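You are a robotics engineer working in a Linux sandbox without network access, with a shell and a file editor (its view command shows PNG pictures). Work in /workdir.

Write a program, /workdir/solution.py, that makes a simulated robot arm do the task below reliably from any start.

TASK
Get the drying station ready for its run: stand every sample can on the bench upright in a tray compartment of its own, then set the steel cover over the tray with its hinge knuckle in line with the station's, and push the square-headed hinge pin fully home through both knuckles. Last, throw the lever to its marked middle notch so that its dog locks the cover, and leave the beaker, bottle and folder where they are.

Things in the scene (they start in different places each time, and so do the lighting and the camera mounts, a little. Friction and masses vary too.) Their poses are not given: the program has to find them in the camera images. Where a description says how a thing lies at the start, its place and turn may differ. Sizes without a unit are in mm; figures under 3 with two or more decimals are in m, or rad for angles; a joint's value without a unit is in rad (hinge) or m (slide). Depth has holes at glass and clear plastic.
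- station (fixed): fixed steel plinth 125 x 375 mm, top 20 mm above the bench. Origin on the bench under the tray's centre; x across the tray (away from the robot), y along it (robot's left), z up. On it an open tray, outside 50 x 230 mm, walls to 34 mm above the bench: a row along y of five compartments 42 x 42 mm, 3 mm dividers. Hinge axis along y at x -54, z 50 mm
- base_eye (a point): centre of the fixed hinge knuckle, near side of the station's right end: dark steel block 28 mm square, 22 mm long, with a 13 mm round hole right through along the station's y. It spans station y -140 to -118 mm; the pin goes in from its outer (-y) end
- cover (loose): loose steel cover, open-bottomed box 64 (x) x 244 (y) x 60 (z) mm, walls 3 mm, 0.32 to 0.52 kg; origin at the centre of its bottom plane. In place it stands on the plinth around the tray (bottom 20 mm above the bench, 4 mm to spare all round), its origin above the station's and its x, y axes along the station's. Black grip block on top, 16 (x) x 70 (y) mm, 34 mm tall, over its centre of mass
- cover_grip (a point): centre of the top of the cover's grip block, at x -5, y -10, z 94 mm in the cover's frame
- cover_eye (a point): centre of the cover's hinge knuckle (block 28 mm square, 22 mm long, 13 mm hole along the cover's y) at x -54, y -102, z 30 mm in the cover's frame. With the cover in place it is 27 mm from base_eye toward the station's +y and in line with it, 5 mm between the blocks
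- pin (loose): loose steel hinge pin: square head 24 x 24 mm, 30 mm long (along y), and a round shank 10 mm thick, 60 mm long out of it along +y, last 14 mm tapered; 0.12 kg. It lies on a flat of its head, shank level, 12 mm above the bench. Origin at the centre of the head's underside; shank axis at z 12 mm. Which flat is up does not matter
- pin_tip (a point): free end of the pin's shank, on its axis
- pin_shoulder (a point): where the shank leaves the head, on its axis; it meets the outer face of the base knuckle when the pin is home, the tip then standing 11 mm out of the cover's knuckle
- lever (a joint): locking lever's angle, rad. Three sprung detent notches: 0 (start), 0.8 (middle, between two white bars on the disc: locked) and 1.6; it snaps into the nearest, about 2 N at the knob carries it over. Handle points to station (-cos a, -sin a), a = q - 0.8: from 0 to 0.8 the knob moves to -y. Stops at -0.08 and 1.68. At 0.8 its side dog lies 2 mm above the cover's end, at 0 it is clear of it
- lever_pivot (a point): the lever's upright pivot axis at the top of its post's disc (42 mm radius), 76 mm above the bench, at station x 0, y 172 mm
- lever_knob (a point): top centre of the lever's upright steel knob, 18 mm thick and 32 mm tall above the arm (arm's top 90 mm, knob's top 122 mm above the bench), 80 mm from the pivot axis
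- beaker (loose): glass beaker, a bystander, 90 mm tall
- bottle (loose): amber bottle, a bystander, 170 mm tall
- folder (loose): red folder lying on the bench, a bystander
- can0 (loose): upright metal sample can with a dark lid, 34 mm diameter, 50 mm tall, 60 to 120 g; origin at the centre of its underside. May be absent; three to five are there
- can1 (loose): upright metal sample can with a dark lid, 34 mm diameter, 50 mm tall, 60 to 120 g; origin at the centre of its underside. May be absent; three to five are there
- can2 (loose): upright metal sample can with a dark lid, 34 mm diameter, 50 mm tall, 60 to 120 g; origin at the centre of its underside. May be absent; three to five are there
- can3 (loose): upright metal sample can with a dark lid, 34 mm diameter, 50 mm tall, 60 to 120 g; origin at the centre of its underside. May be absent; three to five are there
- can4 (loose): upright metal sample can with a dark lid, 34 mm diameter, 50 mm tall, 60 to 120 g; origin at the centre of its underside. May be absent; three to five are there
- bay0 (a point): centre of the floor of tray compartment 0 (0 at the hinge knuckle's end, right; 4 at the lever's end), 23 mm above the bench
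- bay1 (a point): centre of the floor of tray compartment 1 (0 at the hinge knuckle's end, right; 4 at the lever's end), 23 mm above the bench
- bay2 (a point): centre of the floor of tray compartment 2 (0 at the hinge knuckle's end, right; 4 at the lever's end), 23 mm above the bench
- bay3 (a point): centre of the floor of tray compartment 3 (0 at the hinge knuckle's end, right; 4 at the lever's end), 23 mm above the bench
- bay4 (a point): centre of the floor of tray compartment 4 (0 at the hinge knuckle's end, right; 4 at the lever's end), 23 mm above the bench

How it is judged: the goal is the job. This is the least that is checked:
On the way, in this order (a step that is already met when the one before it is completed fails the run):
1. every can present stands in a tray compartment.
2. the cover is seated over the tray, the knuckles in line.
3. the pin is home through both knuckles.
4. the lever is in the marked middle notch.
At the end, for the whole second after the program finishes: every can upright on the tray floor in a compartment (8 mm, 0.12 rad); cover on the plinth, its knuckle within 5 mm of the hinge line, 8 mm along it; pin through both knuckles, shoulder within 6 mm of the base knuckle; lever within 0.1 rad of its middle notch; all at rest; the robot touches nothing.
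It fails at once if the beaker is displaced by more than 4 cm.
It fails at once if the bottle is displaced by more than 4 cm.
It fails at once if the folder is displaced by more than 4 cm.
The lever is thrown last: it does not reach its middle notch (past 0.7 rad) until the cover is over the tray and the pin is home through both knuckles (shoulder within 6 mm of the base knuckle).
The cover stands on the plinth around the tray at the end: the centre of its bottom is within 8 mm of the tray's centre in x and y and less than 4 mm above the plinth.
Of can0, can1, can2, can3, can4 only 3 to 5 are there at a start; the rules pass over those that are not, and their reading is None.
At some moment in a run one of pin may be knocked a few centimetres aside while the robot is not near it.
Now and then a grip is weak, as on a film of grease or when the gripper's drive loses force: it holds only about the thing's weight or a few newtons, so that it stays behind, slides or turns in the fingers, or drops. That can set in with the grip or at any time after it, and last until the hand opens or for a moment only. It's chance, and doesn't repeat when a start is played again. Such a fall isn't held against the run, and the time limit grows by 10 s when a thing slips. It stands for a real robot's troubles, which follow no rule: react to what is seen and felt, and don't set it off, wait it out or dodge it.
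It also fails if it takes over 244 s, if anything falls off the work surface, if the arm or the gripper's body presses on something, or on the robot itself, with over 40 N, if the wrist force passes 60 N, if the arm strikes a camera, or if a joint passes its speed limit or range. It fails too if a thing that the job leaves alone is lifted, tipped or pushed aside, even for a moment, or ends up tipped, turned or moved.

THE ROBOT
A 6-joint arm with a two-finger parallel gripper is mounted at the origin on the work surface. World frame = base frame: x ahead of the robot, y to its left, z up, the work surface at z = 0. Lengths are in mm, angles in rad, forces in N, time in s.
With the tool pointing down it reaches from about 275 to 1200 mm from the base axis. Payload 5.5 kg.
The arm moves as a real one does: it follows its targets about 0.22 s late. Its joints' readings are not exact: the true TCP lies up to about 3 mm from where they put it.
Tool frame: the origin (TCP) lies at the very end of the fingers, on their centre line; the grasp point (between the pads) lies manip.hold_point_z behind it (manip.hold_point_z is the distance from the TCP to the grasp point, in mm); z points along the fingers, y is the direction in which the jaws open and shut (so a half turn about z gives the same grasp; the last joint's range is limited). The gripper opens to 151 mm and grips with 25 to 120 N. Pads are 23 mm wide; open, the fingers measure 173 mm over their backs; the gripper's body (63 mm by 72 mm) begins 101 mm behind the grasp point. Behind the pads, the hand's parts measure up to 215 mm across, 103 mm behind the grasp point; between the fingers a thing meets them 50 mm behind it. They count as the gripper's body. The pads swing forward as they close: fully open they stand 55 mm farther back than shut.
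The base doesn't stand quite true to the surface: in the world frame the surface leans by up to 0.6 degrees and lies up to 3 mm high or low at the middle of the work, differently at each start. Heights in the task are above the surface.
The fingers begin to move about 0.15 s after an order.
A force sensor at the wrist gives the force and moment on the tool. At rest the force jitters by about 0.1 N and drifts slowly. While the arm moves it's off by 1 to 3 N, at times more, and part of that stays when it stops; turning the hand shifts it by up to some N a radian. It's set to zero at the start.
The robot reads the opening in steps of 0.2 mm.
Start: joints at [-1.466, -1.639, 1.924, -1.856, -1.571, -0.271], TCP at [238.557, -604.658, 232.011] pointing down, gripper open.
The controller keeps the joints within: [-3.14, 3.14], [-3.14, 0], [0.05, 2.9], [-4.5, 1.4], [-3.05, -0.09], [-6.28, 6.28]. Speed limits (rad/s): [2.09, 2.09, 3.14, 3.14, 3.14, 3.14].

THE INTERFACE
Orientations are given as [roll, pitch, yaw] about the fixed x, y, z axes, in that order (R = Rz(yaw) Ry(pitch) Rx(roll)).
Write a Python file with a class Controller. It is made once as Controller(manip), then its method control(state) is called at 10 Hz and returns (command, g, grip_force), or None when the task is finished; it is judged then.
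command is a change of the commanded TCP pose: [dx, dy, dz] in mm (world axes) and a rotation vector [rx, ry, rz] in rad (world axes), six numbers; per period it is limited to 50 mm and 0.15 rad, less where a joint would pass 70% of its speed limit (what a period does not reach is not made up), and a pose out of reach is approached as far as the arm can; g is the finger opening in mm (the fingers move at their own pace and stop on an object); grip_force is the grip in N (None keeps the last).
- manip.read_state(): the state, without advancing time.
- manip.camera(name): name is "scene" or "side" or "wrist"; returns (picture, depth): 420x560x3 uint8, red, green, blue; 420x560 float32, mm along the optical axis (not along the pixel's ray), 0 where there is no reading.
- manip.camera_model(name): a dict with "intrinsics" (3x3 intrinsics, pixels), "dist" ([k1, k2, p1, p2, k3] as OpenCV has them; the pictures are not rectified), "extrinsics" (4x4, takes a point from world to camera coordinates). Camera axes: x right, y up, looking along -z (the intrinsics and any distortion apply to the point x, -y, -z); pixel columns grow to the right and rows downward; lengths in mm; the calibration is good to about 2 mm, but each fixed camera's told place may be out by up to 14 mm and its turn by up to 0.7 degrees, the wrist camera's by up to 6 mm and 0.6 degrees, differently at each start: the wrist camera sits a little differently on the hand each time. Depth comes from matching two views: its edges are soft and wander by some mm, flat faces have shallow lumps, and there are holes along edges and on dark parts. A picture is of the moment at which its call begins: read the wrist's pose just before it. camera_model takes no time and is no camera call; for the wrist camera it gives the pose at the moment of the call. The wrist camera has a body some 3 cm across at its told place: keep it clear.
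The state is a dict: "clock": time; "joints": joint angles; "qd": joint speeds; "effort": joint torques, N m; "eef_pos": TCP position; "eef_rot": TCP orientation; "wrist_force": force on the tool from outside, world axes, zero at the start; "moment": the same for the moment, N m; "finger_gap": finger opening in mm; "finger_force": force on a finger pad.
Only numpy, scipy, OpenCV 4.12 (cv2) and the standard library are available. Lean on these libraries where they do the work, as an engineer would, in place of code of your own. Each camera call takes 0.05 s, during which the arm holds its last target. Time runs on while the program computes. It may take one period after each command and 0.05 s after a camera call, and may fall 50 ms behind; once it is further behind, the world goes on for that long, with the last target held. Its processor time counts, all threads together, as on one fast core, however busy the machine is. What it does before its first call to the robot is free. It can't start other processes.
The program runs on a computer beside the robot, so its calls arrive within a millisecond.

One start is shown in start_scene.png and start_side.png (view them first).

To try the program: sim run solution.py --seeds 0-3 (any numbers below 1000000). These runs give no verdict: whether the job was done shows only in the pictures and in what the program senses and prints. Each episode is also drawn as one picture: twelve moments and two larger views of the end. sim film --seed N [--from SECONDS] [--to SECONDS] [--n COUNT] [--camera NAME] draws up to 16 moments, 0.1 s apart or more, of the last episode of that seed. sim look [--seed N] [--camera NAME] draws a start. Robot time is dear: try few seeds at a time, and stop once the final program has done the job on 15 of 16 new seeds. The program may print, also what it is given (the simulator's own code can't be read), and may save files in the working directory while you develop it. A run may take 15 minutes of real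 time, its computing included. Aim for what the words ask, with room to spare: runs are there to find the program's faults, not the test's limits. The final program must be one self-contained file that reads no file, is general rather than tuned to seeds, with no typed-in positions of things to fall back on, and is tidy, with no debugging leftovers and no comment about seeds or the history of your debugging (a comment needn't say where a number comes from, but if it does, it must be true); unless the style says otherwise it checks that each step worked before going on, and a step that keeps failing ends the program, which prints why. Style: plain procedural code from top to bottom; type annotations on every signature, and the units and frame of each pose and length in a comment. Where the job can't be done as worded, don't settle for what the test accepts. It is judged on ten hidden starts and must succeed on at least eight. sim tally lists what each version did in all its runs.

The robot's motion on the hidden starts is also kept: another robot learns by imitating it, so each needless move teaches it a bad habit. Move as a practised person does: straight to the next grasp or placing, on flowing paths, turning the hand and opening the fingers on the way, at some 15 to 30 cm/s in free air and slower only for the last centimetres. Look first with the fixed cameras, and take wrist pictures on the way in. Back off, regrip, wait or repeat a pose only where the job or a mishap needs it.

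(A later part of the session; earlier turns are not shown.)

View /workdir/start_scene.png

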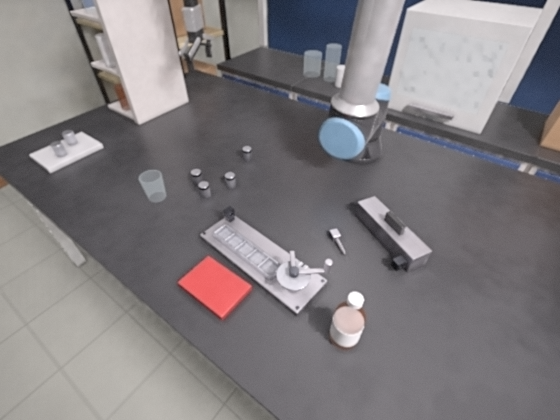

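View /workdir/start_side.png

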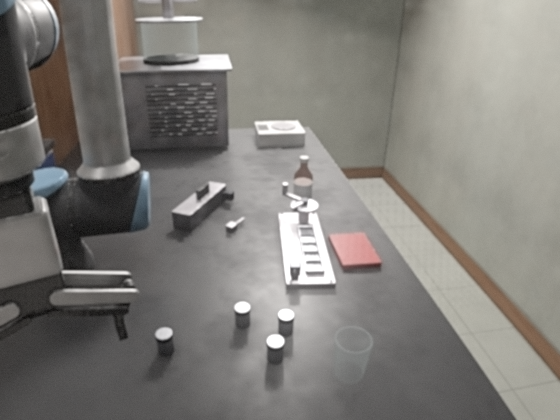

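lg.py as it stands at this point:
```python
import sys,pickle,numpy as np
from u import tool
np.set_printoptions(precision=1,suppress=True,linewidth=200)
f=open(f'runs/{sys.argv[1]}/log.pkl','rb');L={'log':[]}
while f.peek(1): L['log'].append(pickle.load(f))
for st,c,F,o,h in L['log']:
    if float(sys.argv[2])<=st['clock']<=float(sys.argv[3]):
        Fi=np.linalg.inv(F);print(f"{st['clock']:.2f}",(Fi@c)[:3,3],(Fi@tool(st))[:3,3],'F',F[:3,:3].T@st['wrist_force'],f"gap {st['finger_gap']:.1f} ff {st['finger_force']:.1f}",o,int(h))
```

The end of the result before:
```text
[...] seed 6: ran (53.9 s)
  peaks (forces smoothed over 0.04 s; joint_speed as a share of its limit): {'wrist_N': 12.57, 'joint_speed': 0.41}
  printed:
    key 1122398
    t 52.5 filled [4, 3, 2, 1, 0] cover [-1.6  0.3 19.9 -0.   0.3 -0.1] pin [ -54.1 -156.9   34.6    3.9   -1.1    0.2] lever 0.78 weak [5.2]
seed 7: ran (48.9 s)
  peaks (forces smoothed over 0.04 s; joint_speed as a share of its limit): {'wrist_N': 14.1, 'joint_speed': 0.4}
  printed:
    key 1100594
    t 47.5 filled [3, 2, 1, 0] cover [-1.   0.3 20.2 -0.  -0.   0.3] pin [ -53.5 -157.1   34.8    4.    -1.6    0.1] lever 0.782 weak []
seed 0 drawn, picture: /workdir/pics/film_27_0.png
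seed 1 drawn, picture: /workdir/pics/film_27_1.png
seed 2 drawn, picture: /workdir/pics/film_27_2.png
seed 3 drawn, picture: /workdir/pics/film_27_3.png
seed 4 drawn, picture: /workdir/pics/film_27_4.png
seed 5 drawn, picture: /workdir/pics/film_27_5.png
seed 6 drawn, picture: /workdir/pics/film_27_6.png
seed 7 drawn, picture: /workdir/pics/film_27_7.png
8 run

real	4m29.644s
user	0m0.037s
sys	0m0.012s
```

View /workdir/pics/film_27_4.png

```bash
cd /workdir; python3 lg.py 1123361 2.5 7; echo; python3 lg.py 1122398 4.8 7.5; echo;  python3 lg.py 1135464 29.3 33; for k in 1113531 1123361 1135464 1122398; do echo $k; grep -E "shot|approach" runs/$k/ev.txt | tail -n 36 | grep -v "load_can" | cut -c1-190; done
```

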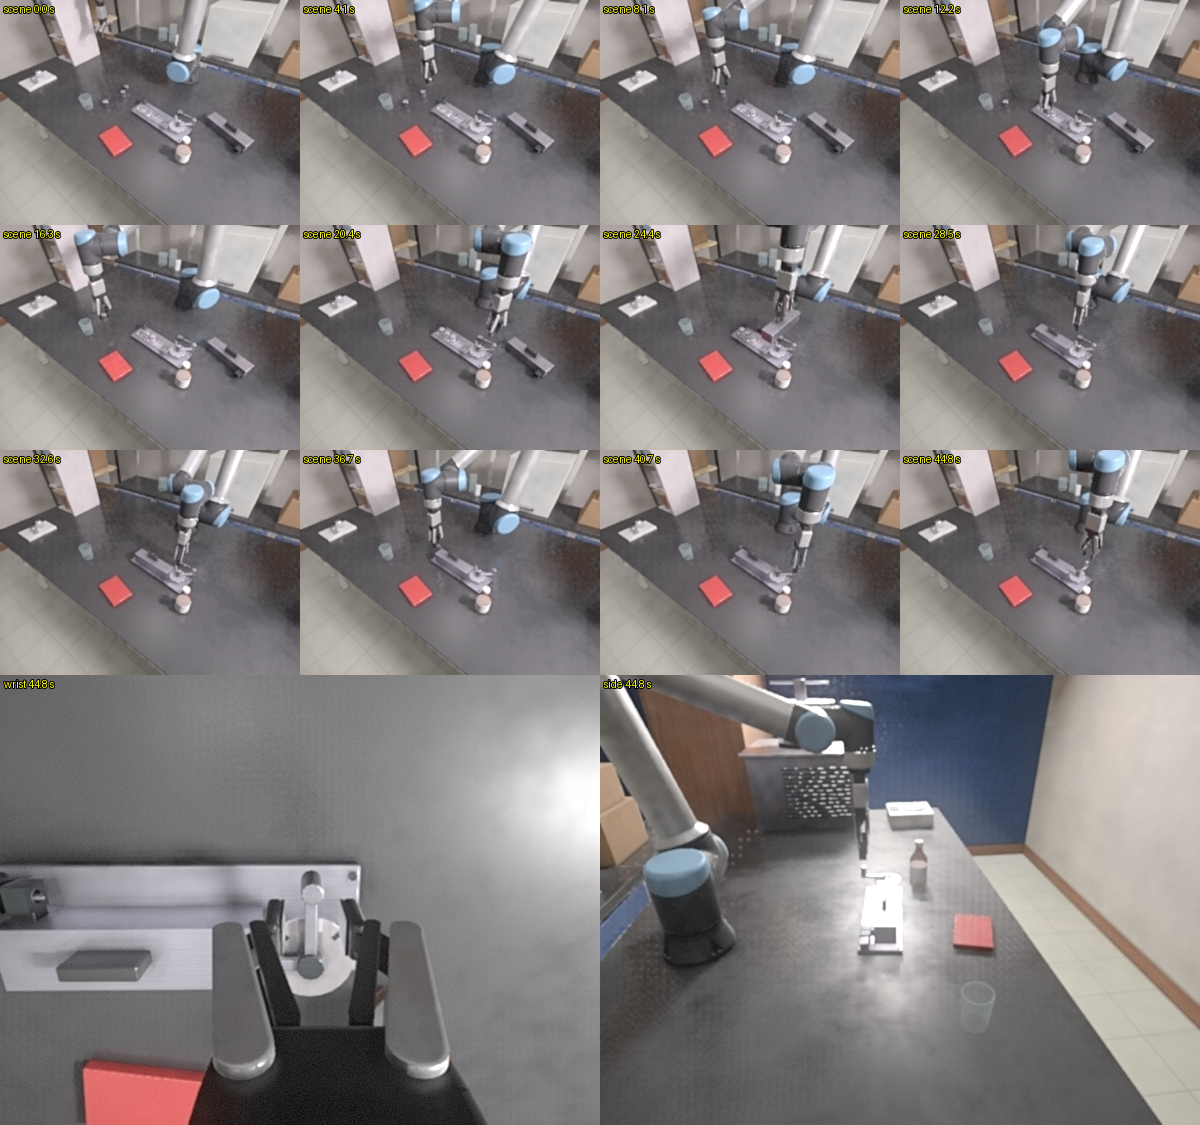

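```text
2.50 [-370.1 -410.2   18. ] [-370.2 -410.1   18.3] F [ 0.   0.1 -0.1] gap 45.7 ff 0.0 0.0 0
2.60 [-370.1 -410.2   18. ] [-370.  -410.4   18.4] F [ 0.6 -0.7  2.3] gap 32.6 ff 30.2 0.0 0
2.70 [-370.1 -410.2   18. ] [-370.  -410.5   18.4] F [-0.4  1.5  6.4] gap 32.6 ff 30.8 0.0 0
2.80 [-370.1 -410.2   28. ] [-370.1 -410.3   18.6] F [-0.2  0.2 -1.5] gap 32.6 ff 30.2 0.0 1
2.90 [-370.1 -410.2   48. ] [-370.3 -409.8   22.1] F [-0.3  0.3 -2.3] gap 32.6 ff 30.2 0.0 1
3.00 [-370.1 -410.2   69.4] [-370.2 -409.9   32.5] F [-0.7 -0.1 -2. ] gap 33.6 ff 8.0 0.0 1
3.10 [-370.1 -410.2   84.3] [-370.1 -410.3   48.3] F [-0.1 -0.2 -1.1] gap 32.1 ff 35.3 0.0 1
3.25 [-363.9 -402.4   98.8] [-369.8 -410.5   71.6] F [-0.1 -0.5 -1.1] gap 32.1 ff 35.3 0.0 1
3.35 [-351.8 -387.5  109.1] [-367.3 -407.3   84. ] F [-1.7 -1.5 -1. ] gap 32.1 ff 35.4 0.0 1
3.45 [-335.8 -367.9  111.5] [-360.6 -399.2   95.6] F [-1.  -0.8  0.5] gap 32.1 ff 35.4 0.0 1
3.55 [-318.1 -346.2  110.3] [-349.4 -385.9  103.8] F [-1.1 -0.4 -0.5] gap 32.1 ff 35.4 0.0 1
3.65 [-300.4 -324.5  109. ] [-335.  -368.5  107.7] F [-0.3 -0.4 -1.4] gap 32.1 ff 35.4 0.0 1
3.75 [-282.7 -302.8  107.8] [-318.7 -348.8  108.8] F [ 1.2 -0.2 -0.6] gap 32.1 ff 35.4 0.0 1
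3.85 [-265.1 -281.1  106.6] [-301.6 -327.9  108.5] F [ 0.3  0.3 -1.5] gap 32.1 ff 35.4 0.0 1
3.95 [-247.4 -259.4  105.4] [-284.2 -306.6  107.7] F [-1.6 -0.2 -2.9] gap 32.1 ff 35.4 0.0 1
4.05 [-229.7 -237.7  105.4] [-266.7 -285.   106.7] F [ 0.2  0.8 -0.5] gap 32.1 ff 35.4 0.0 1
4.15 [-212.  -216.   105.4] [-249.1 -263.5  105.9] F [ 0.2 -0.5 -0.3] gap 32.1 ff 35.4 0.0 1
4.25 [-194.3 -194.2  105.4] [-231.5 -241.8  105.6] F [-0.2 -1.  -1.2] gap 32.1 ff 35.4 0.0 1
4.35 [-176.7 -172.5  105.4] [-213.8 -220.2  105.5] F [ 0.6 -0.5 -0. ] gap 32.1 ff 35.4 0.0 1
4.45 [-159.  -150.8  105.4] [-196.2 -198.6  105.4] F [-0.4  0.  -0.1] gap 32.1 ff 35.4 0.0 1
4.55 [-141.3 -129.1  105.4] [-178.6 -176.9  105.4] F [ 1.3 -0.2  0.1] gap 32.1 ff 35.4 0.0 1
4.65 [-123.6 -107.4  105.4] [-160.9 -155.2  105.5] F [ 0.9 -0.9 -0.5] gap 32.1 ff 35.4 0.0 1
4.75 [-105.9  -85.7  105.4] [-143.3 -133.6  105.5] F [ 0.4 -0.  -0.3] gap 32.1 ff 35.4 0.0 1
4.85 [-88.2 -64.  105.4] [-125.6 -111.9  105.5] F [ 0.5  0.1 -0.5] gap 32.1 ff 35.4 0.0 1
4.95 [-70.6 -42.3 105.4] [-108.   -90.2  105.6] F [-1.1 -0.7 -1. ] gap 32.1 ff 35.4 0.0 1
5.05 [-52.9 -20.6 105.4] [-90.3 -68.6 105.6] F [-1.2 -0.2 -0.9] gap 32.1 ff 35.4 0.0 1
5.20 [-34.3  -2.1 100.7] [-64.1 -42.8 108.1] F [-0.4  0.  -0. ] gap 32.1 ff 35.4 0.0 1
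5.30 [-19.8  17.5  93.2] [-50.2 -24.7 105.5] F [-0.6 -0.7  0.1] gap 32.1 ff 35.4 0.0 1
5.40 [-9.1 31.8 85.7] [-36.   -5.9 100.4] F [-0.2 -0.2 -1.2] gap 32.1 ff 35.4 0.0 1
5.55 [-1.8 41.  78.4] [-17.4  17.5  91.8] F [ 1.1  0.4 -0.2] gap 32.1 ff 35.4 0.0 1
5.65 [ 0.3 44.5 70.2] [-9.8 28.6 85.8] F [ 1.   0.6 -1.1] gap 32.1 ff 35.4 0.0 1
5.75 [ 0.3 44.5 60.3] [-4.6 36.5 78.8] F [ 0.7  1.7 -0.7] gap 32.1 ff 35.4 0.0 1
5.85 [ 0.3 44.5 54.3] [-1.8 40.9 70.5] F [ 0.2  0.4 -1. ] gap 32.1 ff 35.4 0.0 1
5.95 [ 0.3 44.5 48.3] [-0.6 43.  62.7] F [-0.4  0.4 -1.2] gap 32.1 ff 35.4 0.0 1
6.05 [ 0.3 44.5 46.6] [-0.1 43.9 55.9] F [ 0.2 -0.3 -0.7] gap 32.1 ff 35.4 0.0 1
6.15 [ 0.3 44.5 46.6] [-0.  44.3 51.1] F [ 0.1  0.2 -1.2] gap 32.1 ff 35.4 0.0 1
6.25 [ 0.3 44.5 46.6] [ 0.1 44.5 48.5] F [-0.1  0.4 -0.7] gap 32.1 ff 35.4 0.0 1
6.35 [ 0.3 44.5 46.6] [ 0.2 44.5 47.3] F [-0.3  0.  -1. ] gap 32.1 ff 35.4 48 0
6.45 [ 0.3 44.5 46.6] [ 0.2 44.5 46.8] F [-0.1  0.1  0.1] gap 38.6 ff 0.0 48 0
6.55 [ 0.3 44.5 46.6] [ 0.3 44.5 46.7] F [0.  0.1 0.1] gap 48.0 ff 0.0 48 0
6.70 [ 0.7 44.1 56.9] [ 0.5 44.1 47.2] F [-0.5 -0.3 -0.5] gap 48.0 ff 0.0 52.0 0
6.80 [ 0.7 44.1 76.9] [ 0.4 44.1 51. ] F [-0.3  0.4 -2.1] gap 51.8 ff 0.0 52.0 0
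6.90 [ 0.7 44.1 93.1] [ 0.5 44.1 61.3] F [-0.  -0.1 -1.1] gap 52.0 ff 0.0 52.0 0
7.00 [ -6.5  37.5 107.1] [ 0.6 43.8 75.5] F [ 0.2  0.7 -0.2] gap 52.0 ff 0.0 52.0 0

4.80 [ -61.3 -109.8  115.4] [ -77.9 -167.8  115.8] F [ 0.8 -0.  -0.4] gap 32.6 ff 30.3 0.0 1
4.90 [-53.1 -83.1 115.4] [ -69.7 -141.1  115.6] F [ 0.4  0.6 -1.6] gap 32.6 ff 30.3 0.0 1
5.00 [-44.9 -56.3 115.4] [ -61.5 -114.4  115.5] F [ 0.8  0.1 -0.8] gap 32.6 ff 30.3 0.0 1
5.10 [-36.7 -29.5 115.4] [-53.3 -87.7 115.4] F [ 1.2 -1.2 -1.2] gap 32.8 ff 24.5 0.0 1
5.20 [-28.5  -2.8 115.4] [-45.1 -61.  115.4] F [-0.5 -0.4 -1.2] gap 33.6 ff 6.4 0.0 1
5.35 [-15.8  26.9 112. ] [-28.  -21.8 117.1] F [ 1.  -0.  -1.1] gap 32.1 ff 35.3 0.0 1
5.45 [ -9.6  52.2 106.7] [-21.9   0.2 115.2] F [ 0.8 -0.5 -0.3] gap 32.1 ff 35.3 0.0 1
5.55 [ -4.9  71.2 101.4] [-15.8  23.6 111.7] F [ 0.5 -0.2  1.1] gap 32.1 ff 35.4 0.0 1
5.70 [-1.4 83.8 96.5] [ -8.   53.5 105.9] F [-0.3  0.9 -0.2] gap 32.1 ff 35.4 0.0 1
5.80 [ 0.1 90.3 90.8] [ -4.7  67.8 101.7] F [-0.4  0.5 -0.3] gap 32.1 ff 35.4 0.0 1
5.90 [ 0.2 90.9 77. ] [-2.3 78.7 96.5] F [ 0.3  1.1 -0.1] gap 32.1 ff 35.4 0.0 1
6.00 [ 0.2 90.7 65.8] [-0.7 85.3 88.4] F [ 0.1  0.8 -0.5] gap 32.1 ff 35.4 0.0 1
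6.10 [ 0.1 90.5 58.6] [-0.2 88.4 78.2] F [-0.7 -0.  -0.4] gap 32.1 ff 35.4 0.0 1
6.20 [ 0.1 90.4 52.6] [-0.  89.7 68.8] F [-0.5  0.4 -0.6] gap 32.1 ff 35.4 0.0 1
6.30 [ 0.1 90.3 49.2] [-0.  90.1 60.9] F [ 0. -0. -1.] gap 32.1 ff 35.4 0.0 1
6.40 [ 0.1 90.3 49.2] [-0.1 90.3 55.1] F [-0.3  0.1 -1.3] gap 32.1 ff 35.4 0.0 1
6.50 [ 0.1 90.3 49.2] [-0.1 90.3 51.8] F [-0.1 -0.  -1.2] gap 32.1 ff 35.4 0.0 1
6.60 [ 0.1 90.3 49.2] [-0.1 90.3 50.3] F [ 0.1 -0.2 -1. ] gap 32.1 ff 35.4 0.0 1
6.70 [ 0.1 90.3 49.2] [-0.  90.3 49.6] F [ 0.1 -0.  -1. ] gap 32.1 ff 35.4 48 0
6.80 [ 0.1 90.3 49.2] [ 0.  90.3 49.4] F [ 0.1 -0.   0.1] gap 38.4 ff 0.0 48 0
6.90 [ 0.1 90.3 49.2] [ 0.1 90.3 49.3] F [ 0.  -0.   0.1] gap 48.0 ff 0.0 48 0
7.05 [ 0.8 90.4 59.8] [ 0.7 90.4 50.1] F [-0.1  0.2 -0.7] gap 48.0 ff 0.0 52.0 0
7.15 [ 0.8 90.4 79.8] [ 0.5 90.4 53.9] F [ 0.1 -0.3 -1.2] gap 51.8 ff 0.0 52.0 0
7.25 [ 0.8 90.4 96.1] [ 0.6 90.4 64.2] F [-0.1 -0.1 -1.3] gap 52.0 ff 0.0 52.0 0
7.35 [ -4.4  82.2 110.1] [ 0.8 90.1 78.4] F [0.2 1.2 0.6] gap 52.0 ff 0.0 52.0 0
7.45 [-13.7  67.6 117.6] [-1.  86.9 93. ] F [0.5 1.1 1. ] gap 52.0 ff 0.0 52.0 0

29.30 [-145.7   94.9    4. ] [-145.7   94.9    9. ] F [ 0.6 -0.4 -0.1] gap 38.0 ff 0.0 38.0 0
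29.40 [-145.7   94.9    4. ] [-145.7   94.9    6.2] F [ 0.7  0.4 -0.1] gap 38.0 ff 0.0 38.0 0
29.50 [-145.7   94.9    4. ] [-145.7   94.9    4.9] F [ 0.6  0.4 -0.2] gap 38.0 ff 0.0 38.0 0
29.60 [-145.7   94.9    4. ] [-145.7   94.9    4.4] F [ 0.5  0.3 -0.1] gap 38.0 ff 0.0 0.0 0
29.70 [-145.7   94.9    4. ] [-145.7   94.9    4.2] F [ 0.6  0.4 -0.1] gap 31.7 ff 0.0 0.0 0
29.80 [-145.7   94.9    4. ] [-145.3   94.9    4.4] F [0.7 0.4 2.6] gap 22.5 ff 31.1 0.0 0
29.90 [-145.7   94.9    4. ] [-145.3   94.9    4.4] F [-0.6  0.1  6.5] gap 22.5 ff 31.6 0.0 0
30.00 [-145.7   94.9   14. ] [-145.5   94.9    4.5] F [ 0.6  0.2 -1.9] gap 22.8 ff 25.3 0.0 1
30.10 [-145.7   94.9   34. ] [-146.    94.9    8.2] F [ 0.2  0.2 -1.9] gap 23.6 ff 6.1 0.0 1
30.20 [-145.7   94.9   60.9] [-145.9   94.9   18.7] F [ 0.2  0.6 -2.4] gap 23.6 ff 4.4 0.0 1
30.30 [-145.7   94.9   81.3] [-145.3   94.9   36.4] F [ 0.5  0.9 -0.5] gap 5.8 ff 0.0 0.0 1
30.40 [-145.7   94.9   91.7] [-144.7   95.    56.6] F [0.7 0.8 0. ] gap 0.0 ff 0.0 52.0 0
30.50 [-145.7   94.9   92.1] [-144.6   95.    73.5] F [0.7 0.9 1.2] gap 6.3 ff 0.0 52.0 0
30.60 [-145.7   94.9   92.1] [-144.8   95.    83.7] F [1.  0.2 1.4] gap 22.3 ff 0.0 52.0 0
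30.70 [-145.7   94.9  102.1] [-145.3   94.9   88.8] F [ 0.3  0.6 -0.3] gap 38.4 ff 0.0 52.0 0
30.80 [-145.7   94.9  102.1] [-145.5   94.9   94.1] F [0.8 0.3 1.2] gap 51.6 ff 0.0 52.0 0
30.90 [-145.7   94.9  102.1] [-145.5   94.9   98.4] F [0.4 0.2 0.4] gap 52.0 ff 0.0 52.0 0
31.00 [-145.7   94.9  102.1] [-145.5   94.9  100.5] F [ 0.3  0.3 -0.1] gap 52.0 ff 0.0 52.0 0
31.10 [-145.7   94.9  102.1] [-145.6   94.9  101.4] F [ 0.8  0.5 -0.1] gap 52.0 ff 0.0 52.0 0
31.20 [-145.7   94.9  102.1] [-145.6   94.9  101.8] F [ 0.7  0.3 -0.1] gap 52.0 ff 0.0 52.0 0
31.30 [-145.7   94.9  102.1] [-145.7   94.9  101.9] F [ 0.7  0.4 -0.1] gap 52.0 ff 0.0 52.0 0
31.40 [-145.7   94.9  102.1] [-145.7   94.9  102. ] F [ 0.6  0.3 -0.2] gap 52.0 ff 0.0 52.0 0
31.80 [-145.5   95.6   92. ] [-145.5   95.8  101.7] F [0.5 0.3 0.3] gap 52.0 ff 0.0 38.0 0
31.90 [-145.5   95.5   72. ] [-145.2   95.7   97.8] F [0.6 0.4 0.6] gap 45.7 ff 0.0 38.0 0
32.00 [-145.5   95.4   50.3] [-144.9   95.7   87.2] F [ 1.2 -0.   1.6] gap 38.0 ff 0.0 38.0 0
32.10 [-145.5   95.4   32. ] [-144.7   95.6   71.1] F [ 1.  -0.1  0.3] gap 38.0 ff 0.0 38.0 0
32.20 [-145.5   95.3   17.4] [-144.7   95.5   53.1] F [ 0.6  0.8 -0.1] gap 38.0 ff 0.0 38.0 0
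32.30 [-145.5   95.3    7.1] [-144.8   95.4   36.2] F [ 1.4  0.3 -0.8] gap 38.0 ff 0.0 38.0 0
32.40 [-145.5   95.2    4. ] [-145.1   95.3   22.2] F [ 1.   0.4 -1. ] gap 38.0 ff 0.0 38.0 0
32.50 [-145.5   95.2    4. ] [-145.4   95.3   12.9] F [ 0.1 -0.  -1.1] gap 38.0 ff 0.0 38.0 0
32.60 [-145.5   95.2    4. ] [-145.6   95.2    7.9] F [ 0.1  0.1 -0.1] gap 38.0 ff 0.0 38.0 0
32.70 [-145.5   95.2    4. ] [-145.6   95.2    5.7] F [0.7 0.4 0.3] gap 38.0 ff 0.0 38.0 0
32.80 [-145.5   95.2    4. ] [-145.5   95.2    4.7] F [0.6 0.5 0.2] gap 38.0 ff 0.0 0.0 0
32.90 [-145.5   95.2    4. ] [-145.5   95.2    4.3] F [ 0.3  0.2 -0.1] gap 31.7 ff 0.0 0.0 0
33.00 [-145.5   95.2    4. ] [-145.1   95.3    4.4] F [0.5 0.5 3.7] gap 22.5 ff 31.2 0.0 0
1113531
 21.80 approach 0.8s 0.0 tcp [-175.9 -266.    19.3  180.     0.   -90. ] dF [ 1.   0.8 -2. ] gap 52.0 0.0 cover  pin 
 22.70 shot 25 carry tcp [-176.4 -265.1   70.4  180.     0.   -90.1] frame [628.5 -22.    5.3   0.9   0.2  -8.6] load [  0.3   1.1  18.7 180.   -0.7 -90. ]
 23.55 shot 26 carry tcp [ -91.6 -163.7  125.8 -179.9   -0.6  -89.9] frame [628.1 -19.9   4.3   0.9   0.2  -8.7] load [  0.2   1.1  18.8 180.   -1.  -90. ]
 23.90 shot 27 carry tcp [ -38.1  -97.8  121.9 -179.9   -0.9  -89.9] frame [627.1 -18.9   3.3   0.9   0.3  -8.8] load [   0.2    1.1   18.8 -180.    -1.   -90. ]
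 25.05 approach 0.9s 0.0 tcp [  0.1 -43.9  43.7 180.   -1.  -90. ] dF [-0.  -0.9 -1.4] gap 32.6 30.2 cover  pin 
 28.30 approach 0.7s 0.0 tcp [ -26.7 -406.5   19.4  180.     0.   -90. ] dF [0.6 0.9 0.5] gap 52.0 0.0 cover  pin 
 29.20 shot 31 carry tcp [ -26.2 -406.9   70.5  180.     0.   -90. ] frame [627.4 -19.5   6.1   0.9   0.1  -8.7] load [  0.3   0.5  18.8 180.   -1.2 -90. ]
 30.15 shot 32 carry tcp [ -12.  -245.3  125.6 -180.    -1.2  -90. ] frame [627.5 -19.3   4.9   0.9   0.2  -8.7] load [  0.2   0.5  18.7 180.   -1.4 -90. ]
 30.50 shot 33 carry tcp [  -5.1 -160.9  123.4 -179.9   -1.3  -90. ] frame [627.8 -18.8   4.    0.9   0.2  -8.7] load [  0.1   0.6  18.9 180.   -1.3 -90. ]
 31.75 approach 0.9s 0.0 tcp [ -0.1 -89.3  43.8 180.   -1.3 -90. ] dF [-0.3 -0.9  1.5] gap 32.4 30.5 cover  pin 
 34.30 shot 35 seat_cover tcp [-223.2  255.1  129.3 -179.9    0.1  -96.4] frame [624.4 -18.8  -0.1   0.8   0.4  -8.5] load 
 34.85 shot 36 seat_cover tcp [-296.2  365.4  120.5 -180.     0.1  -96. ] frame [623.4 -19.2  -1.2   0.7   0.4  -8.4] load 
 35.70 approach 0.7s 0.0 tcp [-320.3  395.8   67.4  180.    -0.   -96.1] dF [-0.7 -0.3  1.8] gap 39.9 0.0 cover  pin 
 36.80 shot 37 carry tcp [-318.9  396.5  147.4  180.    -0.   -96.1] frame [623.  -19.   -1.3   0.7   0.4  -8.4] load [ -5.6 -10.7  67.4 180.    0.   89.9]
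 38.75 shot 38 carry tcp [ -51.7   48.6  217.5 -179.9   -0.5  146.9] frame [626.2 -20.2   3.1   0.4  -0.1  -8.3] load [  -6.   -10.5   67.4 -180.    -0.1   89.9]
 39.30 shot 39 carry tcp [ -9.4  -7.8 199.3 180.   -0.4 109.8] frame [627.4 -21.3   3.    0.3   0.   -8.3] load [  -5.9  -10.4   67.5 -180.    -0.1   90. ]
 40.65 approach 1.1s 0.0 tcp [  -6.3  -10.3   89.1 -179.9   -0.1   90. ] dF [0.4 0.4 1.4] gap 13.8 45.3 cover  pin 
 40.95 shot 40 seat_cover tcp [ -6.5 -10.5  88.4 179.9  -0.1  90. ] frame [627.8 -21.4   2.2   0.2   0.1  -8.3] load 
 42.30 shot 43 look_for_pin tcp [-123.5   98.9  146.4 -179.9   -0.1  131.9] frame [627.8 -21.7   3.    0.3   0.   -8.4] load 
 42.85 shot 44 look_for_pin tcp [-199.1  147.1   98.8 -179.8    0.   159.4] frame [626.3 -21.4   2.8   0.5  -0.   -8.8] load 
 43.70 approach 0.7s 0.0 tcp [-192.4  134.3    5.2 -180.    -0.   164.2] dF [ 0.2 -0.4 -1.5] gap 38.0 0.0 cover  pin 
 44.60 shot 45 carry tcp [-191.6  134.1   56.8 -180.    -0.   164.3] frame [626.3 -21.4   2.6   0.5  -0.   -8.8] load [ -0.2  -1.3   5.2 180.   -0.4  90. ]
 45.75 shot 46 carry tcp [-115.6  -68.8  110.1  179.9   -0.4  107.4] frame [628.5 -21.8   3.    0.3   0.   -8.8] load [ -0.1  -0.    9.  180.   -7.1  90. ]
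 46.20 shot 47 carry tcp [ -75.8 -170.   116.1 -180.    -4.8   90.9] frame [628.8 -23.3   2.6   0.3   0.1  -8.8] load [ -0.2  -0.1   9.1 180.   -7.2  90. ]
 47.25 approach 0.6s 0.0 tcp [ -54.4 -225.    48.3 -180.    -7.2   90. ] dF [-0.3  0.3  0.9] gap 21.9 36.0 cover  pin 
 47.25 shot 48 insert_pin tcp [ -54.9 -225.    48.8 -180.    -7.2   90. ] frame [629.2 -23.3   2.1   0.3   0.1  -8.7] load [ -0.2  -0.3   9.2 180.   -7.   90. ]
 49.20 approach 2.0s 2.2222666394244315 tcp [ -54.1 -154.9   47.4 -180.    -6.8   90. ] dF [ -3.9 -15.5  -2.9] gap 21.9 35.9 cover  pin 
 49.60 shot 49 look_for_pin tcp [ -53.9 -154.7   47.3  180.    -7.    90. ] frame [628.9 -23.4   2.1   0.3   0.1  -8.8] load 
 51.55 shot 50 throw_lever tcp [ -52.1  144.2  153.7 -179.9   -0.   134. ] frame [627.4 -22.8   2.6   0.3   0.   -8.7] load 
 52.60 approach 0.7s 0.0 tcp [ -55.8  229.3  101.  -180.    -0.   134.2] dF [ 0.5 -0.5  1.2] gap 35.9 0.0 cover  pin 
 53.90 approach 0.2s 0.0 tcp [ -79.8  173.6  100.  -180.    -0.   178.8] dF [-0.5  0.  -0.3] gap 20.0 0.0 cover  pin 
 54.90 shot 51 throw_lever tcp [ -79.2  172.2  151.  -179.8   -0.  -179.9] frame [626.9 -22.3   2.    0.6  -0.   -8.8] load 
1123361
 15.50 approach 0.7s 0.0 tcp [-196.1 -245.9   19.5  180.     0.   -90. ] dF [ 0.2 -0.1  2.1] gap 52.0 0.0 cover  pin 
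 16.40 shot 19 carry tcp [-196.8 -245.7   70.5  180.    -0.   -90.1] frame [687.5  49.1  -0.8   0.4   0.5   7.2] load [   0.4    0.5   18.4 -180.    -0.9  -90. ]
 17.25 shot 20 carry tcp [-101.8 -152.5  125.3 -180.    -0.9  -89.9] frame [686.4  50.4  -1.8   0.4   0.5   7.2] load [  0.2   0.4  18.3 180.   -1.3 -90. ]
 17.60 shot 21 carry tcp [ -42.3  -92.5  121.  -180.    -1.1  -89.9] frame [685.5  51.   -2.3   0.3   0.6   7.1] load [  0.2   0.4  18.4 180.   -1.2 -90. ]
 18.75 approach 0.9s 0.0 tcp [ -0.  -44.5  43.2 180.   -1.2 -90. ] dF [-1.2 -0.7 -0.4] gap 32.6 30.2 cover  pin 
 22.30 approach 0.7s 0.0 tcp [-268.  -387.5   19.4  180.     0.   -90. ] dF [1.2 1.1 2. ] gap 52.0 0.0 cover  pin 
 23.20 shot 25 carry tcp [-268.3 -387.5   70.6  180.     0.   -90. ] frame [688.8  48.3  -0.1   0.3   0.4   7.3] load [  0.4  -0.2  18.4 180.   -1.5 -90. ]
 24.45 shot 26 carry tcp [-101.6 -208.   125.4 -179.9   -1.5  -90. ] frame [687.3  50.3  -1.5   0.4   0.5   7.2] load [  0.3  -0.1  18.3 180.   -1.6 -90. ]
 24.80 shot 27 carry tcp [ -44.1 -145.   123.  -179.9   -1.5  -90. ] frame [686.2  51.2  -2.1   0.3   0.5   7.2] load [  0.3  -0.3  18.5 180.   -1.9 -90. ]
 25.95 approach 0.9s 0.0 tcp [  0.2 -90.2  43.4 180.   -1.9 -90. ] dF [ 0.1 -1.  -1.4] gap 32.6 30.2 cover  pin 
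 28.50 shot 29 seat_cover tcp [-165.3  285.2  127.8 -179.9    0.1 -128.7] frame [682.2  50.1  -3.8   0.2   0.7   7.3] load 
 28.95 shot 30 seat_cover tcp [-211.7  382.2  120.7 -180.     0.1 -128.1] frame [681.7  49.6  -4.2   0.2   0.7   7.4] load 
 29.80 approach 0.7s 0.0 tcp [-233.9  421.1   67.5  180.    -0.  -128.2] dF [-0.5 -0.   1.1] gap 39.9 0.0 cover  pin 
 30.90 shot 31 carry tcp [-232.3  421.8  147.2  180.    -0.  -128.2] frame [681.3  49.2  -4.2   0.2   0.7   7.4] load [ -5.  -10.6  66.7 180.    0.   90. ]
 32.45 shot 32 carry tcp [ -80.7  131.9  219.3 -179.9   -0.1  144.7] frame [683.2  49.6  -3.1   0.2   0.6   7.4] load [ -5.3 -10.4  66.7 180.   -0.   89.9]
 33.00 shot 33 carry tcp [ -20.7   17.2  216.1 -179.9   -0.   107.7] frame [684.1  49.9  -2.7   0.3   0.6   7.4] load [ -5.5 -10.5  66.7 180.   -0.   89.9]
 34.35 approach 1.1s 0.0 tcp [  -6.   -10.4   88.  -179.9   -0.1   89.9] dF [-1.8  2.4 -3.6] gap 14.0 45.2 cover  pin 
 34.65 shot 34 seat_cover tcp [  -6.3  -10.5   86.9 -180.    -0.    89.9] frame [685.   50.   -2.8   0.3   0.6   7.4] load 
 35.60 shot 37 look_for_pin tcp [-56.4 -23.9 151.8 179.9  -0.   76.1] frame [685.1  50.   -2.7   0.3   0.6   7.3] load 
 36.05 shot 38 look_for_pin tcp [-149.4  -58.5  113.4  180.     0.    59.7] frame [685.9  49.6  -2.3   0.3   0.6   7.3] load 
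 37.00 approach 0.7s 0.0 tcp [-190.   -81.4    5.  -180.    -0.    61.2] dF [-0.2  0.7 -0.8] gap 38.0 0.0 cover  pin 
 37.90 shot 39 carry tcp [-189.3  -81.4   56.1 -180.     0.    61.2] frame [686.   49.1  -2.    0.3   0.6   7.2] load [  -0.3   -1.2    4.6 -180.    -0.1   90. ]
 38.45 shot 40 carry tcp [-153.5 -120.   110.8 -180.    -0.    74.6] frame [686.8  49.1  -1.9   0.3   0.6   7.2] load [  -0.4   -1.     4.5 -180.    -0.1   90.1]
 38.80 shot 41 carry tcp [ -98.8 -178.9  102.1 -180.    -0.1   87.6] frame [687.2  49.2  -1.9   0.3   0.5   7.2] load [  -0.3   -1.1    4.4 -180.    -0.2   90.1]
 39.65 approach 0.6s 0.0 tcp [ -54.6 -225.9   44.2 -180.    -0.2   90.1] dF [ 0.3 -1.1  1.5] gap 22.5 30.6 cover  pin 
 39.65 shot 42 insert_pin tcp [ -54.5 -225.7   44.2 -180.    -0.2   90.1] frame [687.2  49.1  -1.8   0.3   0.5   7.2] load [  -0.1   -1.     4.5 -180.    -0.1   90.1]
 41.50 approach 1.9s 0.0 tcp [ -54.2 -155.3   42.5 -180.    -0.1   90.1] dF [-0.2 -8.8 -1.3] gap 22.5 30.4 cover  pin 
 41.90 shot 43 look_for_pin tcp [ -53.6 -153.8   42.8  180.    -0.2   90.1] frame [686.8  49.2  -2.2   0.3   0.5   7.2] load 
 43.85 shot 44 throw_lever tcp [-52.3 144.7 153.7 179.9   0.1 134. ] frame [684.7  49.4  -3.2   0.2   0.7   7.2] load 
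 44.90 approach 0.7s 0.0 tcp [ -55.8  229.3  100.9 -180.    -0.   134.2] dF [-0.5 -0.8 -1.1] gap 35.9 0.0 cover  pin 
 46.20 approach 0.2s 0.0 tcp [ -79.8  173.6  100.  -180.     0.   178.8] dF [-0.4  1.7 -0.6] gap 20.0 0.0 cover  pin 
 47.20 shot 45 throw_lever tcp [ -79.   171.8  151.2 -180.     0.  -179.9] frame [683.8  49.4  -3.3   0.2   0.6   7.2] load 
1135464
 10.90 shot 15 carry tcp [  -4.1 -108.8  121.3 -179.9   -2.1  -90. ] frame [537.4  41.1   3.7   0.2   0.4  -7.6] load [ -0.   -0.2  18.7 180.   -2.4 -90. ]
 12.05 approach 0.9s 0.0 tcp [ -0.2 -45.1  43.7 180.   -2.4 -90. ] dF [-0.7 -0.9 -0.7] gap 32.6 30.2 cover  pin 
 15.10 approach 0.7s 0.0 tcp [ 121.1 -303.8   19.5  180.     0.   -90. ] dF [-1.   0.5  1.7] gap 52.0 0.0 cover  pin 
 16.00 shot 19 carry tcp [ 120.7 -304.2   70.6  180.     0.   -90.1] frame [539.3  40.7   4.1   0.2   0.3  -7.4] load [  0.3   0.   18.9 180.   -2.4 -90. ]
 16.65 shot 20 carry tcp [  82.2 -234.2  126.9 -180.    -2.4  -90. ] frame [539.2  40.9   4.    0.2   0.3  -7.4] load [  0.1  -0.   19.  180.   -2.5 -90. ]
 17.10 shot 21 carry tcp [  30.2 -139.2  120.3 -180.    -2.5  -89.9] frame [538.1  41.2   3.6   0.2   0.4  -7.6] load [ -0.    0.2  18.9 180.   -2.3 -90. ]
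 18.25 approach 0.9s 0.0 tcp [ -0.2 -89.8  43.7 180.   -2.3 -90. ] dF [-0.  -1.  -1.2] gap 32.6 30.3 cover  pin 
 20.60 shot 23 seat_cover tcp [-118.8  244.4  128.5 -179.9    0.2 -105.4] frame [535.2  40.8   1.9   0.    0.5  -7.5] load 
 21.05 shot 24 seat_cover tcp [-157.7  345.6  123.  -180.     0.1 -104.2] frame [534.2  40.4   1.5  -0.    0.5  -7.4] load 
 21.90 approach 0.7s 0.0 tcp [-177.6  387.8   67.5  180.    -0.  -104.5] dF [ 0.  -1.3 -0.8] gap 39.9 0.0 cover  pin 
 23.00 shot 25 carry tcp [-176.8  388.5  147.1  180.    -0.  -104.5] frame [533.8  40.1   1.6  -0.    0.5  -7.4] load [ -5.7 -10.2  67.  180.   -0.1  90. ]
 24.85 shot 26 carry tcp [ -19.8   19.2  218.8 -179.9   -0.1  146.1] frame [536.1  39.9   3.5  -0.    0.5  -7.4] load [ -5.3 -10.3  67.  180.   -0.1  90. ]
 25.40 shot 27 carry tcp [  -6.6   -9.8  199.5 -180.    -0.   109. ] frame [536.5  39.9   3.5  -0.    0.5  -7.4] load [ -5.  -10.2  66.9 180.   -0.1  90.1]
 26.75 approach 1.1s 0.0 tcp [  -5.6  -10.1   88.4 -179.9   -0.1   90.1] dF [-0.8  0.3  1.3] gap 13.8 45.3 cover  pin 
 27.05 shot 28 seat_cover tcp [ -5.6 -10.1  87.6 180.   -0.   90.1] frame [536.9  39.8   3.    0.    0.6  -7.4] load 
 28.00 shot 31 look_for_pin tcp [-46.2  21.4 151.4 179.9  -0.   98.9] frame [536.9  40.2   3.   -0.    0.6  -7.4] load 
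 28.45 shot 32 look_for_pin tcp [-120.4   78.5  109.4  179.9   -0.   100.7] frame [536.5  39.9   2.7  -0.    0.6  -7.4] load 
 29.50 approach 0.7s 0.0 tcp [-145.7   94.9    4.9 -180.    -0.    99.6] dF [ 0.3 -0.1  2. ] gap 38.0 0.0 cover  pin 
 31.60 shot 37 look_for_pin tcp [-145.5   95.4  102.   180.    -0.    99.6] frame [536.3  39.4   2.8  -0.1   0.6  -7.4] load 
 31.65 shot 38 look_for_pin tcp [-145.6   95.8  102.   180.    -0.    99.5] frame [536.3  39.1   2.8  -0.1   0.6  -7.4] load 
 32.70 approach 0.9s 0.0 tcp [-145.6   95.2    5.7 -180.    -0.    99.7] dF [ 0.7 -0.5  1.4] gap 38.0 0.0 cover  pin 
 33.60 shot 39 carry tcp [-144.7   95.6   56.9 -180.    -0.    99.7] frame [536.3  38.8   2.6  -0.1   0.6  -7.4] load [  -0.1   -1.3    5.  -180.    -0.5   90. ]
 34.65 shot 40 carry tcp [ -93.5  -86.2  110.  -179.9   -0.4   90.1] frame [537.7  38.6   3.5   0.    0.5  -7.4] load [  -0.2   -1.1    4.9 -180.    -0.8   90. ]
 35.00 shot 41 carry tcp [ -71.1 -167.1  105.9 -179.9   -0.6   90. ] frame [538.4  38.2   3.9   0.1   0.5  -7.4] load [  -0.2   -1.     5.  -180.    -0.5   90. ]
 35.85 approach 0.6s 0.0 tcp [ -54.4 -225.8   44.8 -180.    -0.5   90. ] dF [-0.5  1.  -1.3] gap 23.0 20.0 cover  pin 
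 35.85 shot 42 insert_pin tcp [ -54.3 -225.5   44.9 -179.9   -0.5   90. ] frame [538.2  38.    3.7   0.1   0.5  -7.4] load [  -0.1   -1.4    4.9 -180.    -0.5   89.9]
 37.70 approach 1.9s 0.0 tcp [ -54.2 -155.3   42.8 -180.    -0.6   89.9] dF [-0.3 -1.2  0.2] gap 23.0 19.9 cover  pin 
 38.10 shot 43 look_for_pin tcp [ -54.1 -154.2   43.1  180.    -0.5   90. ] frame [538.3  38.1   3.5   0.1   0.5  -7.4] load 
 40.05 shot 44 throw_lever tcp [-52.3 143.9 154.  179.8  -0.  134.1] frame [536.4  38.7   2.8  -0.1   0.6  -7.5] load 
 41.10 approach 0.7s 0.0 tcp [ -55.8  229.3  100.9 -180.    -0.   134.2] dF [-0.7 -1.5 -1.2] gap 35.9 0.0 cover  pin 
 42.40 approach 0.2s 0.0 tcp [-79.8 173.6 100.  180.    0.  178.8] dF [-0.   1.7 -0.1] gap 20.0 0.0 cover  pin 
 43.40 shot 45 throw_lever tcp [ -79.2  171.7  151.2 -180.    -0.1 -179.9] frame [535.7  39.    2.8  -0.1   0.5  -7.6] load 
1122398
 21.95 approach 0.7s 0.0 tcp [ -67.3 -291.4   19.4  180.     0.   -90. ] dF [-0.3  0.2 -1.2] gap 52.0 0.0 cover  pin 
 22.85 shot 25 carry tcp [ -67.7 -291.3   70.6  180.     0.   -90. ] frame [661.7  -0.    2.4   0.5   0.6  -2.5] load [   0.2    1.    18.6 -180.    -0.4  -90. ]
 23.60 shot 26 carry tcp [ -38.8 -189.8  125.3 -180.    -0.4  -90. ] frame [661.6   1.    2.    0.5   0.6  -2.5] load [   0.2    1.    18.7 -180.    -0.7  -90. ]
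 23.95 shot 27 carry tcp [ -15.5 -109.1  120.7 -179.9   -0.5  -89.9] frame [660.8   1.6   1.4   0.5   0.7  -2.6] load [  -0.1    0.8   18.6 -180.    -0.5  -90. ]
 25.10 approach 0.9s 0.0 tcp [ -0.2 -44.1  43.5 180.   -0.5 -90. ] dF [0.3 0.3 1.3] gap 32.6 30.5 cover  pin 
 28.25 approach 0.7s 0.0 tcp [-241.6 -266.9   19.6  180.     0.   -90. ] dF [ 0.1 -0.1  1.1] gap 52.0 0.0 cover  pin 
 29.15 shot 31 carry tcp [-241.  -267.4   70.5  180.     0.   -90. ] frame [662.6  -1.6   2.8   0.5   0.5  -2.6] load [   0.     1.2   18.7 -180.    -0.7  -90. ]
 30.00 shot 32 carry tcp [-132.4 -190.4  125.7 -179.9   -0.7  -89.9] frame [661.7  -0.1   2.1   0.5   0.6  -2.6] load [   0.1    1.1   18.6 -180.    -0.9  -90. ]
 30.45 shot 33 carry tcp [ -43.7 -125.4  120.5 -179.9   -0.9  -89.9] frame [661.4   1.2   1.5   0.5   0.7  -2.7] load [   0.1    1.2   18.6 -180.    -0.3  -90. ]
 31.60 approach 0.9s 0.0 tcp [ -0.1 -88.8  43.4 180.   -0.3 -90. ] dF [-0.1 -1.7  1.9] gap 32.6 30.2 cover  pin 
 33.45 shot 35 seat_cover tcp [ -70.5  113.9  127.6 -180.     0.  -116.1] frame [659.2   1.5  -0.1   0.5   0.7  -2.7] load 
 33.90 shot 36 seat_cover tcp [-106.8  214.3  120.4 -180.     0.1 -116.9] frame [658.2   1.6  -0.8   0.4   0.7  -2.7] load 
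 34.75 approach 0.7s 0.0 tcp [-124.1  255.1   67.5  180.    -0.  -116.7] dF [ 0.6 -0.4 -1.4] gap 39.9 0.0 cover  pin 
 35.85 shot 37 carry tcp [-122.8  255.3  147.3  180.    -0.  -116.7] frame [657.5   1.5  -1.    0.4   0.7  -2.7] load [ -5.2 -10.4  67.2 180.    0.   90. ]
 37.60 shot 38 carry tcp [  -7.3   -9.2  218.4 -179.8   -0.3  141.3] frame [660.2   1.2   1.2   0.4   0.4  -2.7] load [ -5.3 -10.1  67.1 180.   -0.   89.9]
 38.05 shot 39 carry tcp [  -6.5  -10.1  204.5 -179.9   -0.3  111.3] frame [660.9   0.9   1.1   0.3   0.4  -2.6] load [ -5.7 -10.2  67.1 180.   -0.   90. ]
 39.50 approach 1.1s 0.0 tcp [  -6.2  -10.1   88.3 -179.9   -0.1   90. ] dF [-0.6  1.6 -1.2] gap 13.8 45.1 cover  pin 
 39.80 shot 40 seat_cover tcp [ -6.1 -10.3  87.5 180.   -0.1  90. ] frame [661.3   0.9   0.7   0.2   0.4  -2.7] load 
 40.75 shot 43 look_for_pin tcp [-53.4  10.1 151.5 179.9  -0.1  77.9] frame [661.1   0.6   0.9   0.2   0.5  -2.6] load 
 41.10 shot 44 look_for_pin tcp [-121.4   38.9  127.6  179.9   -0.1   69.1] frame [660.7   0.3   0.9   0.2   0.5  -2.6] load 
 41.95 approach 0.7s 0.0 tcp [-152.2   49.6    5.9 -180.     0.    68.5] dF [ 1.3 -1.  -0.6] gap 38.0 0.0 cover  pin 
 42.85 shot 45 carry tcp [-151.1   49.6   56.7 -180.    -0.    68.5] frame [660.2   0.    0.9   0.1   0.5  -2.7] load [ -0.1  -1.4   4.8 180.   -0.6  90.1]
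 43.70 shot 46 carry tcp [-107.8  -75.6  111.3 -179.9   -0.5   88.8] frame [662.1  -0.1   1.4   0.2   0.4  -2.7] load [  0.1  -1.3   4.8 180.   -0.8  90.1]
 44.05 shot 47 carry tcp [ -79.9 -155.1  109.  -179.9   -0.7   90. ] frame [663.   -1.3   1.4   0.2   0.4  -2.6] load [   0.    -1.3    4.9 -180.    -0.4   90.1]
 45.00 approach 0.6s 0.0 tcp [ -54.2 -226.1   44.5 -180.    -0.5   90.1] dF [ 0.3  0.9 -1.3] gap 22.5 30.8 cover  pin 
 45.00 shot 48 insert_pin tcp [ -54.1 -225.9   44.7 -179.9   -0.5   90.1] frame [662.9  -1.4   1.3   0.3   0.3  -2.6] load [  -0.1   -1.4    5.  -180.    -0.3   90.2]
 46.85 approach 1.9s 0.0 tcp [ -54.2 -155.4   42.9 -180.    -0.3   90.2] dF [-0.8 -5.1 -0.7] gap 22.5 30.7 cover  pin 
 47.25 shot 49 look_for_pin tcp [ -53.8 -154.1   43.2  180.    -0.3   90.2] frame [662.7  -1.4   1.1   0.2   0.4  -2.6] load 
 49.20 shot 50 throw_lever tcp [-52.2 144.7 153.3 180.    0.1 134. ] frame [660.7  -0.8   0.2   0.3   0.5  -2.6] load 
 50.25 approach 0.7s 0.0 tcp [ -55.8  229.3  100.9 -180.    -0.   134.2] dF [ 1.4  0.5 -1. ] gap 35.9 0.0 cover  pin 
 51.55 approach 0.2s 0.0 tcp [ -79.8  173.6  100.  -180.     0.   178.8] dF [-0.7  0.8 -0.6] gap 20.0 0.0 cover  pin 
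 52.55 shot 51 throw_lever tcp [ -79.2  171.9  151.  -179.9    0.1 -179.9] frame [659.7  -0.4  -0.1   0.4   0.5  -2.7] load
```

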